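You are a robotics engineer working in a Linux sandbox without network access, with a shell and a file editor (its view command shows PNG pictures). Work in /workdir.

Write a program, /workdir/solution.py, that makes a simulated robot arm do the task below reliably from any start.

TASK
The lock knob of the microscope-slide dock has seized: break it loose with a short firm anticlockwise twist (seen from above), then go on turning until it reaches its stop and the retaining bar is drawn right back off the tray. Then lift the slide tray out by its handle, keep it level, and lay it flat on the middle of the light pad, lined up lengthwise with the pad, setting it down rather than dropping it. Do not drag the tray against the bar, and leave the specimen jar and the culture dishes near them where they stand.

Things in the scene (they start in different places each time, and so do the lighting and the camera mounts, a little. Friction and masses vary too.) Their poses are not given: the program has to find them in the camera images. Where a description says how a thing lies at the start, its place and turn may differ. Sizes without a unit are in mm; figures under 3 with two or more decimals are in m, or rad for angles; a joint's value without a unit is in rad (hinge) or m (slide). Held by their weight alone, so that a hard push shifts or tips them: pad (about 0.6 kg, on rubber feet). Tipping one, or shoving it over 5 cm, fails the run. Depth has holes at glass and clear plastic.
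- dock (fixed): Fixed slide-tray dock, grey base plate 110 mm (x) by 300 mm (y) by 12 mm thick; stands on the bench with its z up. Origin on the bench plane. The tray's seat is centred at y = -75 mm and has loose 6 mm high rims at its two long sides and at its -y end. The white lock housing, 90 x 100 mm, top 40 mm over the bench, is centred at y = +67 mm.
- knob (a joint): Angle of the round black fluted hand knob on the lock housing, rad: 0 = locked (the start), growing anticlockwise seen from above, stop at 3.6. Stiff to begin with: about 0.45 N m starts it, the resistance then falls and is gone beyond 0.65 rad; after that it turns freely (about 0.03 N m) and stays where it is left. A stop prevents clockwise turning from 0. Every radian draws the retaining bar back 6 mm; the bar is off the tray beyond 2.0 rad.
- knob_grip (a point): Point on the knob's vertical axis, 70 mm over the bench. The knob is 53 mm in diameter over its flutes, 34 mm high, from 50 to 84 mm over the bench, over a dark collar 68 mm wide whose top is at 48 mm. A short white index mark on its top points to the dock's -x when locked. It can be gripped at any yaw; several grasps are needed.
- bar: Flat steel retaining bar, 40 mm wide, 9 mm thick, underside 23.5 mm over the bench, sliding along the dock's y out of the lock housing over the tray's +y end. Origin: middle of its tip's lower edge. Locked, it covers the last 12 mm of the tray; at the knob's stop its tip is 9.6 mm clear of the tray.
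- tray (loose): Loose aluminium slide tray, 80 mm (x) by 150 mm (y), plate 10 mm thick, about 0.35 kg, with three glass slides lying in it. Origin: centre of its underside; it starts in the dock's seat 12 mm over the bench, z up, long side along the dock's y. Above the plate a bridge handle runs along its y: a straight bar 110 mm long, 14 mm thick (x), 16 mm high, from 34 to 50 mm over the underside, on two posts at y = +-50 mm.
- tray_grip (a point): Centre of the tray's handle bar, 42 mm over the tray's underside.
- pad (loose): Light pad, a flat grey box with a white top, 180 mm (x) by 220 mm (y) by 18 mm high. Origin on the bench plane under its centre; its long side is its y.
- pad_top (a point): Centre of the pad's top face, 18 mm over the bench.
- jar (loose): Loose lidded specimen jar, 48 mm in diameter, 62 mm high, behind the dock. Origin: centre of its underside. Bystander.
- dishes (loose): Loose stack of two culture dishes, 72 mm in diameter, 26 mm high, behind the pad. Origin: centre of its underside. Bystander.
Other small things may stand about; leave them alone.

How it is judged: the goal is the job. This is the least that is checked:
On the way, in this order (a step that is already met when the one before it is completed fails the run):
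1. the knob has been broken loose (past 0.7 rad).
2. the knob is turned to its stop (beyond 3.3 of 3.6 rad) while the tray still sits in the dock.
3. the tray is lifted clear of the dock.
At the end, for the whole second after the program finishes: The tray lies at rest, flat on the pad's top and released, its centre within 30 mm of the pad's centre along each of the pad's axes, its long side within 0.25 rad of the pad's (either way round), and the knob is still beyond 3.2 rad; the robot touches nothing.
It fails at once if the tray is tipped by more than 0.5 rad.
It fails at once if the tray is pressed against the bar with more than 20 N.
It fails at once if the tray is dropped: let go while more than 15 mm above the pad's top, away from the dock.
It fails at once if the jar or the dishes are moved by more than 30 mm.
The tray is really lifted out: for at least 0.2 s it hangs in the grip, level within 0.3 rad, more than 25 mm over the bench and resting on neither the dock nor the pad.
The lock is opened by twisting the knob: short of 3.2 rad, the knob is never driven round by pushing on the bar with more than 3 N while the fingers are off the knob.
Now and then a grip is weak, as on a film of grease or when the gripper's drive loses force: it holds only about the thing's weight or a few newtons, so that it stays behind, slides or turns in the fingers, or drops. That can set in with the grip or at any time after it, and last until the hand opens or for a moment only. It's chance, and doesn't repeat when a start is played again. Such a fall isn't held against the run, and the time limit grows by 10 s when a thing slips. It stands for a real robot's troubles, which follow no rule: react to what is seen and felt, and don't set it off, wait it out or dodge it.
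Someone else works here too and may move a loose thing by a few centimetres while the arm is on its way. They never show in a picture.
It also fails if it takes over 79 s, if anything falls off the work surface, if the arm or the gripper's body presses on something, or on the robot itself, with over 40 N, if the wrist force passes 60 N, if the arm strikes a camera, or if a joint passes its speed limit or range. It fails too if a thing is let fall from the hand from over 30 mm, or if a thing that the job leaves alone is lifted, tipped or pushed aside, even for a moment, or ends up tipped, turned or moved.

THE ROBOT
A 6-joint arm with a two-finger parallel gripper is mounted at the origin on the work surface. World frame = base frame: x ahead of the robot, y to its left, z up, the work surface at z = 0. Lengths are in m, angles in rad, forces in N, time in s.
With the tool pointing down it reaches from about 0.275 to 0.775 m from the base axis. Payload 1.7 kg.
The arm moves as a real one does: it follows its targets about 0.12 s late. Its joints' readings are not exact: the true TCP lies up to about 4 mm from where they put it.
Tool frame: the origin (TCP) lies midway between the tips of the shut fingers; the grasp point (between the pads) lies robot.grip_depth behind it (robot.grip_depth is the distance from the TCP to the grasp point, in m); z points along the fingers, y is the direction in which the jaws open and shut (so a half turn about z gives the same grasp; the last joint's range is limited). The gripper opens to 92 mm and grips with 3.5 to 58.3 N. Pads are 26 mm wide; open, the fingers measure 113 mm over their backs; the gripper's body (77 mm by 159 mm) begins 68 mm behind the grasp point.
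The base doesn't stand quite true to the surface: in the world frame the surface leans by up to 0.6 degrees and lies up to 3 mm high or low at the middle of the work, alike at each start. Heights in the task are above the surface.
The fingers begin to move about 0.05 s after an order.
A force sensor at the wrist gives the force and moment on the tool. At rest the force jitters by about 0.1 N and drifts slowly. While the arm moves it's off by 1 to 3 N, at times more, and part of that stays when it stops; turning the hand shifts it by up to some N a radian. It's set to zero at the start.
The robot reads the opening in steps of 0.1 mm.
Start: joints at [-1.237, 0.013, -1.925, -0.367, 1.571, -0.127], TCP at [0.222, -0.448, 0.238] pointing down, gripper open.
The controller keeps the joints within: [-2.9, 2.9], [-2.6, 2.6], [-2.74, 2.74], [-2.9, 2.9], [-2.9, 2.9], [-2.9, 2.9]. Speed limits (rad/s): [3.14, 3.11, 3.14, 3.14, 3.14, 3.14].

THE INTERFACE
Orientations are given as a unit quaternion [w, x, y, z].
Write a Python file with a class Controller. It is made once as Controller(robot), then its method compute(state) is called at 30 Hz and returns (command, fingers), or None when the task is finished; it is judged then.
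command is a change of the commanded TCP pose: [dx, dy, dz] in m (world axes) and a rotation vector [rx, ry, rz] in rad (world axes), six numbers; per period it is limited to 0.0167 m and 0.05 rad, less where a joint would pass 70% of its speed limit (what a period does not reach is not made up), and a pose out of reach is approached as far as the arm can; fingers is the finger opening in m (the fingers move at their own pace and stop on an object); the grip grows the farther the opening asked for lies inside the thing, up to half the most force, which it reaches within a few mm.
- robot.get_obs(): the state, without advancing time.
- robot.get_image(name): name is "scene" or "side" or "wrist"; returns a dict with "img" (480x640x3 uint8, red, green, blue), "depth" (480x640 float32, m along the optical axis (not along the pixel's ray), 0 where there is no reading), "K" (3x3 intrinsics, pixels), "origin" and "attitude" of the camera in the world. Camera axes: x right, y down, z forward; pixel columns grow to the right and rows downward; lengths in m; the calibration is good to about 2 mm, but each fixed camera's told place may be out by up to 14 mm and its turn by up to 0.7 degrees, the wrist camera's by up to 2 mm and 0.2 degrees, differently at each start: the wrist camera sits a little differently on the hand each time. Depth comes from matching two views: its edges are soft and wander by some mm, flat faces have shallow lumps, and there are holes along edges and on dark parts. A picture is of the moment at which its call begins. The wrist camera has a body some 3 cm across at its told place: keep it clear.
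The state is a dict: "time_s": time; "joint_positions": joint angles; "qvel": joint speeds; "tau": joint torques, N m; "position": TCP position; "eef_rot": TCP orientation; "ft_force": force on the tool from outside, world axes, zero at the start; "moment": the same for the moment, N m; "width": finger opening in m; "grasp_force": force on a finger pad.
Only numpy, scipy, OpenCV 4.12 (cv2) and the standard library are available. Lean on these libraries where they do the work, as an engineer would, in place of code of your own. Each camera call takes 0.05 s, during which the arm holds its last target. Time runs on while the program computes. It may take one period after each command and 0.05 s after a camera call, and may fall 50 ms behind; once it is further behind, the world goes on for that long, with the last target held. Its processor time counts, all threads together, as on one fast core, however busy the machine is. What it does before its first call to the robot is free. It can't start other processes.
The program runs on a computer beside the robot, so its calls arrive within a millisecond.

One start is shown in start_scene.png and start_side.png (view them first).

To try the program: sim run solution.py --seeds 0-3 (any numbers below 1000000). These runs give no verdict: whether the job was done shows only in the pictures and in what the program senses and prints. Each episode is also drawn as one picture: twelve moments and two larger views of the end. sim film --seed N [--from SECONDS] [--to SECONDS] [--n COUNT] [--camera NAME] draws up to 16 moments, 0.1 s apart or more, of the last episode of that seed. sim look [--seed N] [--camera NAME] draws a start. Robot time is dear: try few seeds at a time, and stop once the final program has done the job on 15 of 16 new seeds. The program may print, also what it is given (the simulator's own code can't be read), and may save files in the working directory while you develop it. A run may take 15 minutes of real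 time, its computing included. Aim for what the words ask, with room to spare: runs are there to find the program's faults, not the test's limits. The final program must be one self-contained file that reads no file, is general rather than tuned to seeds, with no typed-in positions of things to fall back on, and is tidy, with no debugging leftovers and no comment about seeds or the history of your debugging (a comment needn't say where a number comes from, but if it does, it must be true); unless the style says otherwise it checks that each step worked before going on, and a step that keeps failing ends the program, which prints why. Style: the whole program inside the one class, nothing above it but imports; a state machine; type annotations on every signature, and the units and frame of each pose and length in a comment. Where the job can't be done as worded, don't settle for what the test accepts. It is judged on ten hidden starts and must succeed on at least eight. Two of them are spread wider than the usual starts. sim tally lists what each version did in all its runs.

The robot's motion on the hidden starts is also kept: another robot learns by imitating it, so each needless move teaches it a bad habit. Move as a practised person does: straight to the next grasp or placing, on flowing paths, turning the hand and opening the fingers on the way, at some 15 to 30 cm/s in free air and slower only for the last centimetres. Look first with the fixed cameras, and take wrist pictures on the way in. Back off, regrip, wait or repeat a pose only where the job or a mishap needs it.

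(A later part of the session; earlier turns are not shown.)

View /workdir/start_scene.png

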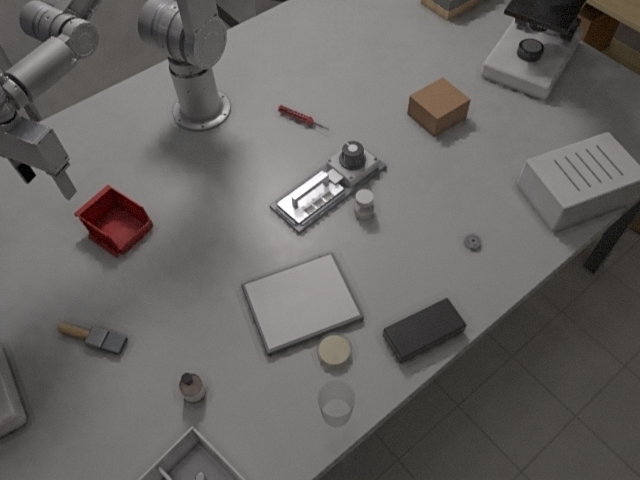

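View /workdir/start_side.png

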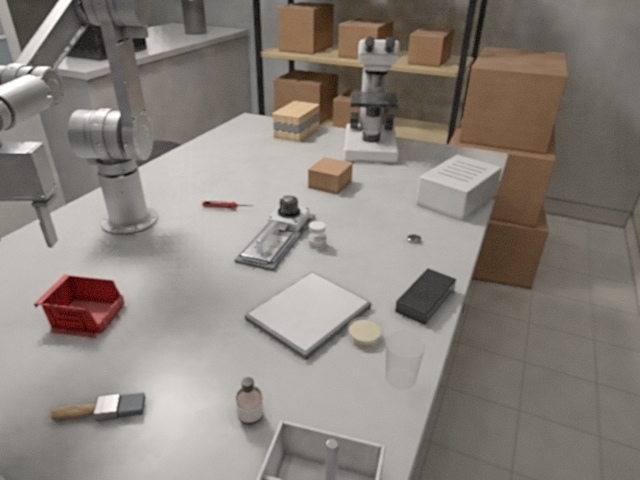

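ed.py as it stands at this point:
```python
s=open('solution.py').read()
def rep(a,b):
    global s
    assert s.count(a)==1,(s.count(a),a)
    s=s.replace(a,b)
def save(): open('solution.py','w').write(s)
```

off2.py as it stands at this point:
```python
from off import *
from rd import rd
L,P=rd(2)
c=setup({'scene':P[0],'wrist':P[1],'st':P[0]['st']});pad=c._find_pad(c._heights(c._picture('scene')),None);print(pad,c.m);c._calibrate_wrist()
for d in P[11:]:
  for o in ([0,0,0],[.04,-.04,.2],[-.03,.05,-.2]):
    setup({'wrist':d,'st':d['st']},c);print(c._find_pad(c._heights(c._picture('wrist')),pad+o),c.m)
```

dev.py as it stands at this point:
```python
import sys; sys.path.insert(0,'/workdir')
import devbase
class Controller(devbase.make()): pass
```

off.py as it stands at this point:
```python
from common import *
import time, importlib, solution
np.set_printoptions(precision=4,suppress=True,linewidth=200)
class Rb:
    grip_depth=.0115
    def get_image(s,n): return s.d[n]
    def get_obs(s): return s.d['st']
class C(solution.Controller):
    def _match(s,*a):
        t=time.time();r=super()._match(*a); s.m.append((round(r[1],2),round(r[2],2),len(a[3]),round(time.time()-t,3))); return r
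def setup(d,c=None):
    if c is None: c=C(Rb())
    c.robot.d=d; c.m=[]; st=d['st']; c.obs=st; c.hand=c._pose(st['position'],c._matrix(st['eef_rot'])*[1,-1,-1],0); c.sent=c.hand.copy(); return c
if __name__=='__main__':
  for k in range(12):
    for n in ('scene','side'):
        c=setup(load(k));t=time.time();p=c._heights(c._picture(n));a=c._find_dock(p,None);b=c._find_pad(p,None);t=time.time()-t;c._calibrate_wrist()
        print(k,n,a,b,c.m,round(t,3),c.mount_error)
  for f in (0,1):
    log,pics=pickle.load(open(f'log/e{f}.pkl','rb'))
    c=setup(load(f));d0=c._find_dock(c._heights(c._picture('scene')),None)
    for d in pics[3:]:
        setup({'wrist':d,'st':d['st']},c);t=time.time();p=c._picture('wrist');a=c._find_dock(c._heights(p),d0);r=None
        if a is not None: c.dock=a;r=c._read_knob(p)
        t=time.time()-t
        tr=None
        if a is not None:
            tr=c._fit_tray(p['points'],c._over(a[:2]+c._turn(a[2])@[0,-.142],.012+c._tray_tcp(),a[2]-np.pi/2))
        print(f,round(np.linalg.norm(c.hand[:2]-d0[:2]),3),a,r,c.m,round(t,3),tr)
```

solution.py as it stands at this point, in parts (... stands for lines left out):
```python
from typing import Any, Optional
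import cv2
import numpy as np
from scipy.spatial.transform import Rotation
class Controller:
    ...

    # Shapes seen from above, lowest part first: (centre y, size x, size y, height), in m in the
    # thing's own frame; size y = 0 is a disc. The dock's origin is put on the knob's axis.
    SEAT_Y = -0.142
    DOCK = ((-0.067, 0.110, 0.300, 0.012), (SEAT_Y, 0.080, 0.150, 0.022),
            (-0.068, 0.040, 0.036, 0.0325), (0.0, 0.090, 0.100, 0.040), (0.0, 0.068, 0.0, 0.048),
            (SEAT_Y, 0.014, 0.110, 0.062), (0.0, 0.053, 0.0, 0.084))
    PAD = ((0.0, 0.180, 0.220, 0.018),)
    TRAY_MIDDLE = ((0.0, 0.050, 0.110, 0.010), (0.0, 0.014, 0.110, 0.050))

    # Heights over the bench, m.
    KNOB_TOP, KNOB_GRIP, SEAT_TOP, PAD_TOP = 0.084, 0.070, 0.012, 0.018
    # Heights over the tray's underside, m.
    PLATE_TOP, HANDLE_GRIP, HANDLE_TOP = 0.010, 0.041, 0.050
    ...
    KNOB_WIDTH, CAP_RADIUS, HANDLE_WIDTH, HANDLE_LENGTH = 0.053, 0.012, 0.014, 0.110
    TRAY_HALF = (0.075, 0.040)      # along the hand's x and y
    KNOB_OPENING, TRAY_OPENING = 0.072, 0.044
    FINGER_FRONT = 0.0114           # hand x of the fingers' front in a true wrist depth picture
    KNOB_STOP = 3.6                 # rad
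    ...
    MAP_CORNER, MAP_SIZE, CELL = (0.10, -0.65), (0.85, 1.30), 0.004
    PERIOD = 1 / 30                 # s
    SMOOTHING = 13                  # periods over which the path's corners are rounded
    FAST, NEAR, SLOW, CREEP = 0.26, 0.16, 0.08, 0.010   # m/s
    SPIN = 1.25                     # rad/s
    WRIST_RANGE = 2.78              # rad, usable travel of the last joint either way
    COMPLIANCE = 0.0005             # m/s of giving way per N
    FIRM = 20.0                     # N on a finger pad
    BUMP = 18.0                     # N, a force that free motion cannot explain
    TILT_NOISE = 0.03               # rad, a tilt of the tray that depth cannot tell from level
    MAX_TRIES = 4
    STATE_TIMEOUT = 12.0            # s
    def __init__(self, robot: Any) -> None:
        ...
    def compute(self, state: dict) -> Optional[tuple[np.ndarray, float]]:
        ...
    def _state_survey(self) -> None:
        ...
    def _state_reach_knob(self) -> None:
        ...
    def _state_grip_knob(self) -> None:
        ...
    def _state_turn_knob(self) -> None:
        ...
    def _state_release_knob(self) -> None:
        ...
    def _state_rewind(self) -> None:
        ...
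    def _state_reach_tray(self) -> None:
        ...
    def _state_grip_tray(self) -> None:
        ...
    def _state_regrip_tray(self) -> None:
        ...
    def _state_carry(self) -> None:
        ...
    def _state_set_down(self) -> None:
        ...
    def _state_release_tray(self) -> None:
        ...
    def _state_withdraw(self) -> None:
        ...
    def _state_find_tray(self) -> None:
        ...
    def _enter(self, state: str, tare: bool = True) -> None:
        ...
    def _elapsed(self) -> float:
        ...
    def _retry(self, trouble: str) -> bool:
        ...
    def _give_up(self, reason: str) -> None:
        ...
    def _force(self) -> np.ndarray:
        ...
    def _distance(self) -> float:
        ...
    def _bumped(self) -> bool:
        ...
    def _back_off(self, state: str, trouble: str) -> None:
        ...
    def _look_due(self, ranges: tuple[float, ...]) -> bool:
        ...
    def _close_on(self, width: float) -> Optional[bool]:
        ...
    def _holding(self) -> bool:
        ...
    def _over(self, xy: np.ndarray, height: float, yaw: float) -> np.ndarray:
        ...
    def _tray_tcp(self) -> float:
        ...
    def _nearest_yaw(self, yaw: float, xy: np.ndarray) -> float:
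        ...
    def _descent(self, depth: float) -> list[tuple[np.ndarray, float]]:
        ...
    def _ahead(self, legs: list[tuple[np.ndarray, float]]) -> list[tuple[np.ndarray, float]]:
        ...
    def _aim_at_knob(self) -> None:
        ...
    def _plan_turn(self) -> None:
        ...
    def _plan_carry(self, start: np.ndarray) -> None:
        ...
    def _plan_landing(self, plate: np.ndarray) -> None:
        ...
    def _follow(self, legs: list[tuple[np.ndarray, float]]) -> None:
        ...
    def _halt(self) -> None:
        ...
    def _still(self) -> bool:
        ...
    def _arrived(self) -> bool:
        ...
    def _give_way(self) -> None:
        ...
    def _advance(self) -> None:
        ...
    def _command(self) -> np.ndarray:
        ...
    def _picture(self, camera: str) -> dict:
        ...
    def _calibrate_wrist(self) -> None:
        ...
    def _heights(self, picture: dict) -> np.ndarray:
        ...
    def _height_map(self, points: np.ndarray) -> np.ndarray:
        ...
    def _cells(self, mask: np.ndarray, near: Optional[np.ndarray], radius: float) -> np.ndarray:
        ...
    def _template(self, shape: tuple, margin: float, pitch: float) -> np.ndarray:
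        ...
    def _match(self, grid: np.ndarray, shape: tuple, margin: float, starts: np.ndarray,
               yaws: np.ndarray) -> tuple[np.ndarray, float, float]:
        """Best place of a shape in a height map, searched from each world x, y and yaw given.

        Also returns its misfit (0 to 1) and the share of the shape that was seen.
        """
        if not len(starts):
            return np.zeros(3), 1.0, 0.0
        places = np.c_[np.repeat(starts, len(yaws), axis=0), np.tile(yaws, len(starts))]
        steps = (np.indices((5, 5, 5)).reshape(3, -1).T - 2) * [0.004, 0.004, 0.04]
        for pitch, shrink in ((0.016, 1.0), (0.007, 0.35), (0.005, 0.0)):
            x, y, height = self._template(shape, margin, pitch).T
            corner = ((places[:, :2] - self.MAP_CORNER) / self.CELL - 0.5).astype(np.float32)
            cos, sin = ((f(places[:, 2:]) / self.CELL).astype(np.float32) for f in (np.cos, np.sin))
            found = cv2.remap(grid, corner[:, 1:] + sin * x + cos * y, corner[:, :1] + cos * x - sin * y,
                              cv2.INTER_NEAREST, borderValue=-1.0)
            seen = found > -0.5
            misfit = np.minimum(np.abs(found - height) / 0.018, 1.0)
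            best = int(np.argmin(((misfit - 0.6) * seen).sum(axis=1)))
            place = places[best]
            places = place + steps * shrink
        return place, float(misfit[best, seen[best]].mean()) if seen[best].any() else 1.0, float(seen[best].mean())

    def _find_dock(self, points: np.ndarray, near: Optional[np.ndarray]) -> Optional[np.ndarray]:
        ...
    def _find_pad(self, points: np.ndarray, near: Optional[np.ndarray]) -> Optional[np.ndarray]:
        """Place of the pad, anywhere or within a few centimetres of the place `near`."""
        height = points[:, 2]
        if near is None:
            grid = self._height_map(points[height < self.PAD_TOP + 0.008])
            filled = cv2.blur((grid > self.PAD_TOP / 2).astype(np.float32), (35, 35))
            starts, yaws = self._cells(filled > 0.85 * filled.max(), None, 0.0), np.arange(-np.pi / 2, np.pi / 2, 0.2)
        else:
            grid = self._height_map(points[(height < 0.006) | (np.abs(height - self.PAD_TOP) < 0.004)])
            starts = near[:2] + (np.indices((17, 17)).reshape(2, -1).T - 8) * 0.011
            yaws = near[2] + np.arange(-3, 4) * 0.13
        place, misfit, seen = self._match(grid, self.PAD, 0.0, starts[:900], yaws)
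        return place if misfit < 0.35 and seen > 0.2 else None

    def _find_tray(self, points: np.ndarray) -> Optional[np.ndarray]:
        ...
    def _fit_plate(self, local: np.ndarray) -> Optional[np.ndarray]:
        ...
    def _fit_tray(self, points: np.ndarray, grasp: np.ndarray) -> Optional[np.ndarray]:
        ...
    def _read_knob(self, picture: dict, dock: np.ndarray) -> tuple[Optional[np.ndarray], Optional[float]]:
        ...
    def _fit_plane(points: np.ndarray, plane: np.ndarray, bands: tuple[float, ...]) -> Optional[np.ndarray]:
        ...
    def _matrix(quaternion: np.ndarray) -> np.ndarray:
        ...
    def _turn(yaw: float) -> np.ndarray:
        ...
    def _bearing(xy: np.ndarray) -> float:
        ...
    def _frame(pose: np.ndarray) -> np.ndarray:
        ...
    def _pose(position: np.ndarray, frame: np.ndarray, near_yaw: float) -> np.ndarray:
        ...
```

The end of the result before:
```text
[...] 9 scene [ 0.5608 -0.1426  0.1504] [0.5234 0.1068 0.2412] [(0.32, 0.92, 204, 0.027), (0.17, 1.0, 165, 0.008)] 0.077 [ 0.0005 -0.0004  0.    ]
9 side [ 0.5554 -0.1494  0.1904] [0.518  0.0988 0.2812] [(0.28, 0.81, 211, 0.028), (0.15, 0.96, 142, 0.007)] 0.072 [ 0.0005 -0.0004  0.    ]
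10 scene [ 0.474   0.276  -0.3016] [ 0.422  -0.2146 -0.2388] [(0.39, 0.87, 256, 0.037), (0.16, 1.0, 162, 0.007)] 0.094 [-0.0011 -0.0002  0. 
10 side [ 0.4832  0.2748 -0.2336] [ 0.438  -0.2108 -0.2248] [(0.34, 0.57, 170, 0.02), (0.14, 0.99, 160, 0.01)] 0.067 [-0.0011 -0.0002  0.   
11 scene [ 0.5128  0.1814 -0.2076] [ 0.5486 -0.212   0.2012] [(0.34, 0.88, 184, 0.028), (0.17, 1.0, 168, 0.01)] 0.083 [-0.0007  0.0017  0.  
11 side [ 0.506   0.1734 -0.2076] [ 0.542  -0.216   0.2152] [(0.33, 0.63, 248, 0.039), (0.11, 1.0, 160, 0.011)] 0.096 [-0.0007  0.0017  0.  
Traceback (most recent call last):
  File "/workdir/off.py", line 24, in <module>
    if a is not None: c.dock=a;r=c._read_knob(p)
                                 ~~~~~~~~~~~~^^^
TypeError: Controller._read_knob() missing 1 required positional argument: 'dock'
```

```bash
cd /workdir; python3 - <<'E'
from ed import *
rep('''        height = points[:, 2]
        if near is None:
            grid = self._height_map(points[height < self.PAD_TOP + 0.008])
''','''        grid = self._height_map(points[points[:, 2] < self.PAD_TOP + 0.007])
        if near is None:
''')
rep('''            grid = self._height_map(points[(height < 0.006) | (np.abs(height - self.PAD_TOP) < 0.004)])
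''','')
rep("    PAD = ((0.0, 0.180, 0.220, 0.018),)","    PAD = ((0.0, 0.185, 0.225, 0.018),)     # 5 mm over size, as it shows in a height map")
rep("((0.016, 1.0), (0.007, 0.35), (0.005, 0.0))","((0.016, 1.0), (0.007, 0.35), (0.003, 0.0))")
save()
E
python3 off2.py
```

```text
[ 0.5700  0.2746 -0.0648] [(0.19, 1.0, 159, 0.019)]
[ 0.5784  0.2584 -0.2168] [(0.14, 0.46, 289, 0.015)]
[ 0.5730  0.2718 -0.0348] [(0.09, 0.44, 289, 0.013)]
[ 0.5730  0.2726 -0.0328] [(0.09, 0.44, 289, 0.012)]
[ 0.5744  0.2748 -0.0508] [(0.1, 0.53, 289, 0.014)]
[ 0.5730  0.2688 -0.0468] [(0.11, 0.54, 289, 0.013)]
[ 0.5728  0.2722 -0.0328] [(0.1, 0.53, 289, 0.011)]
[ 0.5730  0.2694 -0.0368] [(0.11, 0.63, 289, 0.013)]
[ 0.5740  0.2692  0.0052] [(0.11, 0.63, 289, 0.011)]
[ 0.5732  0.2654 -0.0328] [(0.12, 0.64, 289, 0.014)]
[ 0.5742  0.2690 -0.0528] [(0.12, 0.59, 289, 0.012)]
[ 0.5742  0.2690 -0.0588] [(0.12, 0.59, 289, 0.011)]
[ 0.5746  0.2696 -0.0188] [(0.12, 0.59, 289, 0.011)]
```

```bash
cd /workdir; python3 - <<'E'
from ed import *
rep("((0.016, 1.0), (0.007, 0.35), (0.003, 0.0))","((0.013, 1.3), (0.007, 1.0), (0.006, 0.35), (0.004, 0.0))")
save()
E
python3 off2.py; sed -i 's/_read_knob(p)/_read_knob(p,a)/' off.py; python3 off.py | cut -c1-130; sim run dev.py --seeds 0,4,11 2>&1 | head -150
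```

```text
[ 0.5716  0.2758 -0.0608] [(0.19, 1.0, 159, 0.02)]
[ 0.5722  0.2726 -0.0068] [(0.1, 0.45, 289, 0.013)]
[ 0.5728  0.2734 -0.0148] [(0.09, 0.44, 289, 0.018)]
[ 0.5720  0.2724 -0.0008] [(0.09, 0.45, 289, 0.017)]
[ 0.5716  0.2718  0.0032] [(0.1, 0.54, 289, 0.017)]
[ 0.5728  0.2712 -0.0148] [(0.11, 0.54, 289, 0.018)]
[ 0.5740  0.2688 -0.0388] [(0.11, 0.54, 289, 0.017)]
[ 0.5742  0.2718 -0.0348] [(0.11, 0.62, 289, 0.018)]
[ 0.5728  0.2708 -0.0148] [(0.11, 0.63, 289, 0.018)]
[ 0.5718  0.2700 -0.0008] [(0.11, 0.64, 289, 0.018)]
[ 0.5748  0.2688 -0.0208] [(0.13, 0.6, 289, 0.016)]
[ 0.5754  0.2688 -0.0148] [(0.12, 0.6, 289, 0.02)]
[ 0.5760  0.2696  0.0012] [(0.11, 0.59, 289, 0.015)]
0 scene [ 0.4926  0.3252 -0.3016] [ 0.4554 -0.0746  0.1092] [(0.38, 0.87, 200, 0.055), (0.17, 1.0, 178, 0.027)] 0.169 [-0.0005 -0.
0 side [ 0.5006  0.3174 -0.3016] [ 0.4608 -0.0746  0.1512] [(0.34, 0.59, 238, 0.102), (0.15, 0.97, 157, 0.018)] 0.2 [-0.0005 -0.00
1 scene [ 0.55   -0.2     0.2444] [ 0.5716  0.2758 -0.0608] [(0.35, 0.95, 185, 0.059), (0.19, 1.0, 159, 0.027)] 0.169 [0.0001 0.00
1 side [ 0.5462 -0.2094  0.2724] [0.5754 0.2708 0.0052] [(0.29, 0.84, 177, 0.052), (0.14, 0.89, 129, 0.023)] 0.142 [0.0001 0.0019 
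2 scene [ 0.6032  0.3238 -0.2496] [ 0.5382 -0.2212 -0.2668] [(0.37, 0.89, 222, 0.071), (0.19, 1.0, 181, 0.025)] 0.17 [-0.001   0.0
2 side [ 0.6156  0.3156 -0.2496] [ 0.5538 -0.2254 -0.2608] [(0.33, 0.61, 166, 0.057), (0.15, 0.99, 173, 0.027)] 0.17 [-0.001   0.0
3 scene [ 0.4714 -0.2054  0.0044] [ 0.4258  0.2518 -0.2108] [(0.34, 0.91, 209, 0.064), (0.2, 0.99, 154, 0.035)] 0.172 [0.0005 0.00
3 side [ 0.4728 -0.2028  0.0584] [ 0.4296  0.2654 -0.2368] [(0.33, 0.79, 206, 0.069), (0.16, 0.83, 121, 0.019)] 0.168 [0.0005 0.00
4 scene [ 0.6458  0.132  -0.2456] [ 0.4992 -0.2212 -0.1708] [(0.36, 0.9, 176, 0.039), (0.2, 1.0, 160, 0.02)] 0.12 [0.0011 0.0005 0
4 side [ 0.6512  0.1226 -0.2316] [ 0.5034 -0.228  -0.1828] [(0.31, 0.66, 190, 0.043), (0.14, 0.99, 164, 0.024)] 0.125 [0.0011 0.00
5 scene [ 0.5782 -0.2252 -0.1296] [ 0.5608  0.1266 -0.2608] [(0.36, 0.94, 154, 0.038), (0.2, 1.0, 170, 0.021)] 0.115 [ 0.0018 -0.0
5 side [ 0.5782 -0.2268 -0.1276] [ 0.5622  0.1282 -0.2348] [(0.33, 0.82, 148, 0.038), (0.16, 0.93, 137, 0.016)] 0.108 [ 0.0018 -0.
6 scene [ 0.406  -0.08   -0.1816] [0.6258 0.1736 0.2152] [(0.35, 0.9, 167, 0.038), (0.18, 1.0, 167, 0.017)] 0.112 [0.0003 0.0008 0
6 side [ 0.4074 -0.0896 -0.1556] [0.6204 0.1692 0.2552] [(0.32, 0.68, 138, 0.025), (0.16, 0.92, 130, 0.014)] 0.086 [0.0003 0.0008 
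7 scene [ 0.473   0.3054 -0.0496] [ 0.4768 -0.1256 -0.0908] [(0.37, 0.86, 182, 0.041), (0.18, 1.0, 155, 0.018)] 0.112 [ 0.0005 -0.
7 side [ 0.4808  0.3054 -0.0756] [ 0.4752 -0.1148 -0.0788] [(0.32, 0.57, 177, 0.044), (0.11, 0.98, 155, 0.021)] 0.107 [ 0.0005 -0.
8 scene [0.5152 0.272  0.1664] [ 0.5792 -0.2468 -0.0928] [(0.36, 0.85, 200, 0.064), (0.19, 1.0, 163, 0.023)] 0.147 [-0.0002  0.001
8 side [0.4938 0.2624 0.1804] [ 0.5594 -0.2494 -0.0488] [(0.32, 0.7, 193, 0.061), (0.14, 1.0, 157, 0.023)] 0.155 [-0.0002  0.0011 
9 scene [ 0.562  -0.1428  0.1544] [0.522  0.1094 0.2412] [(0.33, 0.92, 204, 0.075), (0.18, 1.0, 165, 0.019)] 0.169 [ 0.0005 -0.000
9 side [ 0.5552 -0.1484  0.1944] [0.5166 0.104  0.2812] [(0.29, 0.81, 211, 0.059), (0.16, 0.94, 142, 0.017)] 0.127 [ 0.0005 -0.000
10 scene [ 0.4742  0.2748 -0.2896] [ 0.422  -0.2164 -0.2248] [(0.41, 0.87, 256, 0.069), (0.17, 1.0, 162, 0.029)] 0.173 [-0.0011 -0
10 side None [ 0.438  -0.2094 -0.2228] [(0.51, 0.96, 170, 0.054), (0.15, 0.99, 160, 0.018)] 0.127 [-0.0011 -0.0002  0.    ]
11 scene [ 0.5152  0.1812 -0.2336] [ 0.5486 -0.2118  0.1892] [(0.36, 0.88, 184, 0.047), (0.18, 1.0, 168, 0.02)] 0.125 [-0.0007  0.
11 side [ 0.5048  0.1732 -0.2076] [ 0.5408 -0.2146  0.2152] [(0.34, 0.64, 248, 0.066), (0.13, 1.0, 160, 0.023)] 0.143 [-0.0007  0.
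0 0.678 None None [(1.0, 0.0, 0, 0.0)] 0.018 None
0 0.573 None None [(1.0, 0.0, 0, 0.0)] 0.019 None
0 0.454 None None [(1.0, 0.0, 0, 0.0)] 0.016 None
0 0.332 None None [(1.0, 0.0, 0, 0.0)] 0.013 None
0 0.216 None None [(1.0, 0.0, 0, 0.0)] 0.014 None
0 0.115 [ 0.502   0.3226 -0.2816] (array([0.5024, 0.327 ]), 0.0023399732706979037) [(0.19, 0.74, 23, 0.012)] 0.04 [ 0.4638  0.189 
0 0.04 [ 0.503   0.324  -0.2796] (array([0.503 , 0.3272]), 0.01779326579064122) [(0.2, 0.85, 42, 0.015)] 0.041 [ 0.4644  0.1898  0
0 0.002 [ 0.5034  0.3252 -0.2816] (array([0.503 , 0.3272]), 0.0023399732706979037) [(0.2, 0.76, 40, 0.012)] 0.037 [ 0.4641  0.1883
0 0.003 [ 0.5034  0.3266 -0.2676] (array([0.5034, 0.327 ]), -0.011660026729301887) [(0.2, 0.76, 41, 0.017)] 0.048 [ 0.4642  0.1887
0 0.003 [ 0.5034  0.3282 -0.2816] (array([0.503 , 0.3274]), 0.019793265790641) [(0.21, 0.71, 42, 0.01)] 0.034 [ 0.4639  0.1888  0.
1 0.341 [ 0.5406 -0.2068  0.2564] (None, None) [(0.19, 0.6, 18, 0.011)] 0.03 None
1 0.289 [ 0.5434 -0.208   0.2684] (array([ 0.5438, -0.2036]), 0.010845333908882537) [(0.24, 0.8, 43, 0.018)] 0.04 [ 0.581  -0.3407
1 0.229 [ 0.5462 -0.208   0.2684] (array([ 0.545 , -0.2036]), 0.010845333908882537) [(0.25, 0.78, 39, 0.011)] 0.029 [ 0.5829 -0.34
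1 0.169 [ 0.546  -0.208   0.2784] (array([ 0.546 , -0.2036]), 0.0008453339088827505) [(0.25, 0.73, 41, 0.012)] 0.03 [ 0.584  -0.34
1 0.111 [ 0.5474 -0.2084  0.2704] (None, None) [(0.23, 0.81, 14, 0.01)] 0.029 [ 0.5846 -0.3435  0.0481 -0.0159 -0.0012 -1.2957]
1 0.061 [ 0.5472 -0.2056  0.2784] (None, None) [(0.2, 0.81, 19, 0.014)] 0.031 [ 0.5847 -0.3405  0.0481 -0.015  -0.0022 -1.2935]
1 0.024 [ 0.5472 -0.2042  0.2924] (array([ 0.5476, -0.2034]), -0.01315466609111704) [(0.2, 0.81, 41, 0.012)] 0.031 [ 0.5861 -0.342
1 0.005 [ 0.5474 -0.2042  0.2804] (array([ 0.5482, -0.203 ]), -0.0011546660911170292) [(0.2, 0.78, 43, 0.013)] 0.033 [ 0.5861 -0.3
1 0.003 [ 0.5472 -0.2038  0.2924] (array([ 0.548, -0.203]), 0.004298626428826502) [(0.19, 0.78, 41, 0.01)] 0.029 [ 0.5862 -0.3421 
1 0.003 [ 0.5474 -0.2042  0.2924] (array([ 0.5478, -0.203 ]), 0.004298626428826502) [(0.21, 0.73, 41, 0.01)] 0.035 [ 0.5862 -0.341
seed 0: ran (16.45 s, 0.07 s of it while the program computed)
  peaks (forces smoothed over 0.04 s; joint_speed as a share of its limit): {'wrist_N': 22.54, 'joint_speed': 0.46}
  printed:
    log 3
       0.00 dock [ 0.4926  0.3252 -0.3016] [0.38 0.87]
       0.00 pad [ 0.4554 -0.0746  0.1092] [0.17 1.  ]
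    0.00 reach_knob [ 0.2223 -0.4475  0.2379  0.0012  0.0004 -1.1101]
       3.03 dock None [1. 0.]
       3.25 dock [ 0.5018  0.3212 -0.2796] [0.19 0.75]
       3.25 knob None None hand -2.052
       3.67 dock [ 0.5046  0.324  -0.2796] [0.2  0.78]
       3.67 knob [0.503  0.3264] 0.0 hand -2.18
    4.45 grip_knob [ 0.503   0.3264  0.0578 -0.0099 -0.0076 -2.1965]
    4.85 turn_knob [ 0.503   0.3263  0.0579 -0.0099 -0.0076 -2.1963]
       5.65 knob [0.5018 0.3268] 0.454 hand 0.436
       6.67 knob [0.5002 0.326 ] 1.658 hand 1.642
       7.68 knob [0.5006 0.3236] 2.915 hand 2.911
    8.83 release_knob [ 0.5008  0.3203  0.0572 -0.0099 -0.0076  1.4161]
       8.97 knob [0.5018 0.3232] 3.631 hand 3.652
    8.97 reach_tray [ 0.5008  0.3203  0.0574 -0.0099 -0.0076  1.4161]
       9.98 tray [ 0.463   0.1877  0.0417 -0.0091 -0.0002  1.287 ] prior [ 0.4626  0.1867  0.0418 -0.0099 -0.0076  1.2912]
    10.77 grip_tray [ 0.463   0.1877  0.0417 -0.0091 -0.0002  1.287 ]
    11.17 carry [ 0.4631  0.1877  0.0417 -0.0091 -0.0002  1.287 ]
       12.30 pad None [0.12 0.1 ]
       12.52 pad [ 0.4692 -0.0848  0.1372] [0.12 0.2 ]
       12.77 pad [ 0.4692 -0.082   0.1232] [0.13 0.34]
       13.12 pad [ 0.4692 -0.0846  0.1352] [0.11 0.54]
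    13.67 set_down [ 0.4692 -0.082   0.0525 -0.0155  0.0018  1.694 ]
    14.17 release_tray [ 0.4692 -0.082   0.0495 -0.0155  0.0018  1.694 ]
    14.33 withdraw [ 0.4692 -0.082   0.0495 -0.0155  0.0018  1.694 ]
       15.10 pad [ 0.4692 -0.0832  0.1332] [0.13 0.58]
       15.10 tray [ 0.4702 -0.083   0.0503 -0.0156  0.0018  1.696 ] prior [ 0.4692 -0.082   0.0495 -0.0155  0.0018  1.694 ]
    Done: the knob is at its stop and the tray lies on the pad.
    15.10 done [ 0.4692 -0.082   0.1095 -0.0155  0.0018  1.694 ]
seed 4: ran (15.77 s, 0.08 s of it while the program computed)
  peaks (forces smoothed over 0.04 s; joint_speed as a share of its limit): {'wrist_N': 21.34, 'joint_speed': 0.46}
  printed:
    log 4
       0.00 dock [ 0.6458  0.132  -0.2456] [0.36 0.9 ]
       0.00 pad [ 0.4992 -0.2212 -0.1708] [0.2 1. ]
    0.00 reach_knob [ 0.2223 -0.4475  0.2379  0.0012  0.0004 -1.1101]
       2.68 dock None [1. 0.]
       2.90 dock [ 0.6578  0.1316 -0.2316] [0.18 0.66]
       2.90 knob None None hand -2.105
       3.35 dock [ 0.662   0.1386 -0.2456] [0.21 0.8 ]
       3.35 knob [0.6608 0.1378] 0.001 hand -2.262
    4.07 grip_knob [ 0.6608  0.1378  0.0572 -0.0118 -0.0058 -2.2748]
    4.67 turn_knob [ 0.6595  0.1375  0.058  -0.0118 -0.0058 -2.2746]
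       5.47 knob [0.6596 0.1382] 0.438 hand 0.435
       6.48 knob [0.6576 0.1374] 1.642 hand 1.627
       7.50 knob [0.658  0.1354] 2.898 hand 2.895
    8.52 release_knob [ 0.6596  0.1313  0.0589 -0.0118 -0.0058  1.3386]
       8.65 knob [0.6588 0.1346] 3.649 hand 3.635
    8.65 reach_tray [ 0.6596  0.1313  0.0591 -0.0118 -0.0058  1.3386]
       9.63 tray [ 0.6244 -0.0048  0.0413 -0.013  -0.0011  1.3272] prior [ 0.6243 -0.0031  0.0416 -0.0118 -0.0058  1.3252]
    10.42 grip_tray [ 0.6244 -0.0048  0.0413 -0.013  -0.0011  1.3272]
    10.82 carry [ 0.6245 -0.0048  0.0414 -0.013  -0.0011  1.3272]
       11.88 pad None [0.1  0.13]
       12.10 pad [ 0.5128 -0.227  -0.1728] [0.12 0.22]
       12.32 pad [ 0.5128 -0.229  -0.1868] [0.12 0.31]
       12.67 pad [ 0.5114 -0.2276 -0.1868] [0.11 0.53]
    12.98 set_down [ 0.5128 -0.229   0.0519 -0.0165  0.0016  1.384 ]
    13.52 release_tray [ 0.5128 -0.229   0.0485 -0.0165  0.0016  1.384 ]
    13.68 withdraw [ 0.5128 -0.229   0.0485 -0.0165  0.0016  1.384 ]
       14.42 pad [ 0.5114 -0.2276 -0.1868] [0.12 0.59]
       14.42 tray [ 0.5142 -0.2278  0.0498 -0.0168  0.0016  1.3812] prior [ 0.5128 -0.229   0.0485 -0.0165  0.0016  1.384 ]
    Done: the knob is at its stop and the tray lies on the pad.
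    14.42 done [ 0.5128 -0.229   0.1084 -0.0165  0.0016  1.384 ]
seed 11: ran (16.37 s, 0.08 s of it while the program computed)
  peaks (forces smoothed over 0.04 s; joint_speed as a share of its limit): {'wrist_N': 26.24, 'joint_speed': 0.46}
  printed:
    log 5
       0.00 dock [ 0.4742  0.2748 -0.2896] [0.41 0.87]
       0.00 pad [ 0.422  -0.2164 -0.2248] [0.17 1.  ]
    0.00 reach_knob [ 0.2223 -0.4475  0.2379  0.0012  0.0004 -1.1101]
       2.85 dock None [1. 0.]
       3.07 dock [ 0.4872  0.289  -0.2756] [0.19 0.71]
       3.07 knob None None hand -2.093
       3.55 dock [ 0.4902  0.2922 -0.2756] [0.2  0.79]
       3.55 knob [0.4898 0.2942] 0.014 hand -2.243
    4.30 grip_knob [ 0.4898  0.2942  0.0564 -0.007  -0.003  -2.2548]
    4.70 turn_knob [ 0.4899  0.2941  0.0566 -0.007  -0.003  -2.2546]
       5.50 knob [0.4886 0.2938] 0.468 hand 0.436
       6.52 knob [0.4866 0.2926] 1.637 hand 1.656
       7.53 knob [0.487  0.2906] 2.894 hand 2.89
    8.52 release_knob [ 0.4885  0.2867  0.0586 -0.007  -0.003   1.3589]
       8.65 knob [0.4878 0.2898] 3.627 hand 3.632
    8.65 reach_tray [ 0.4885  0.2868  0.0588 -0.007  -0.003   1.3589]
       9.63 tray [ 0.4503  0.1541  0.0404 -0.0114 -0.0055  1.2931] prior [ 0.4492  0.1532  0.0403 -0.007  -0.003   1.2952]
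    10.45 grip_tray [ 0.4503  0.1541  0.0404 -0.0114 -0.0055  1.2931]
    10.85 carry [ 0.4502  0.154   0.0406 -0.0114 -0.0055  1.2931]
       12.48 pad None [0.13 0.15]
       12.70 pad [ 0.4382 -0.2066 -0.2108] [0.12 0.24]
       12.92 pad [ 0.4354 -0.2084 -0.2248] [0.11 0.34]
       13.23 pad [ 0.4354 -0.207  -0.2108] [0.12 0.54]
    13.58 set_down [ 0.4354 -0.2084  0.0522 -0.017  -0.0016  1.346 ]
    14.08 release_tray [ 0.4354 -0.2084  0.0492 -0.017  -0.0016  1.346 ]
    14.25 withdraw [ 0.4354 -0.2084  0.0492 -0.017  -0.0016  1.346 ]
       15.02 pad [ 0.4368 -0.207  -0.2108] [0.12 0.59]
       15.02 tray [ 0.4367 -0.2094  0.0501 -0.0173 -0.0017  1.3405] prior [ 0.4354 -0.2084  0.0492 -0.017  -0.0016  1.346 ]
    Done: the knob is at its stop and the tray lies on the pad.
    15.02 done [ 0.4354 -0.2084  0.1092 -0.017  -0.0016  1.346 ]
seed 0 drawn, picture: /workdir/pics/film_19_0.png
seed 4 drawn, picture: /workdir/pics/film_19_4.png
seed 11 drawn, picture: /workdir/pics/film_19_11.png
3 run
```

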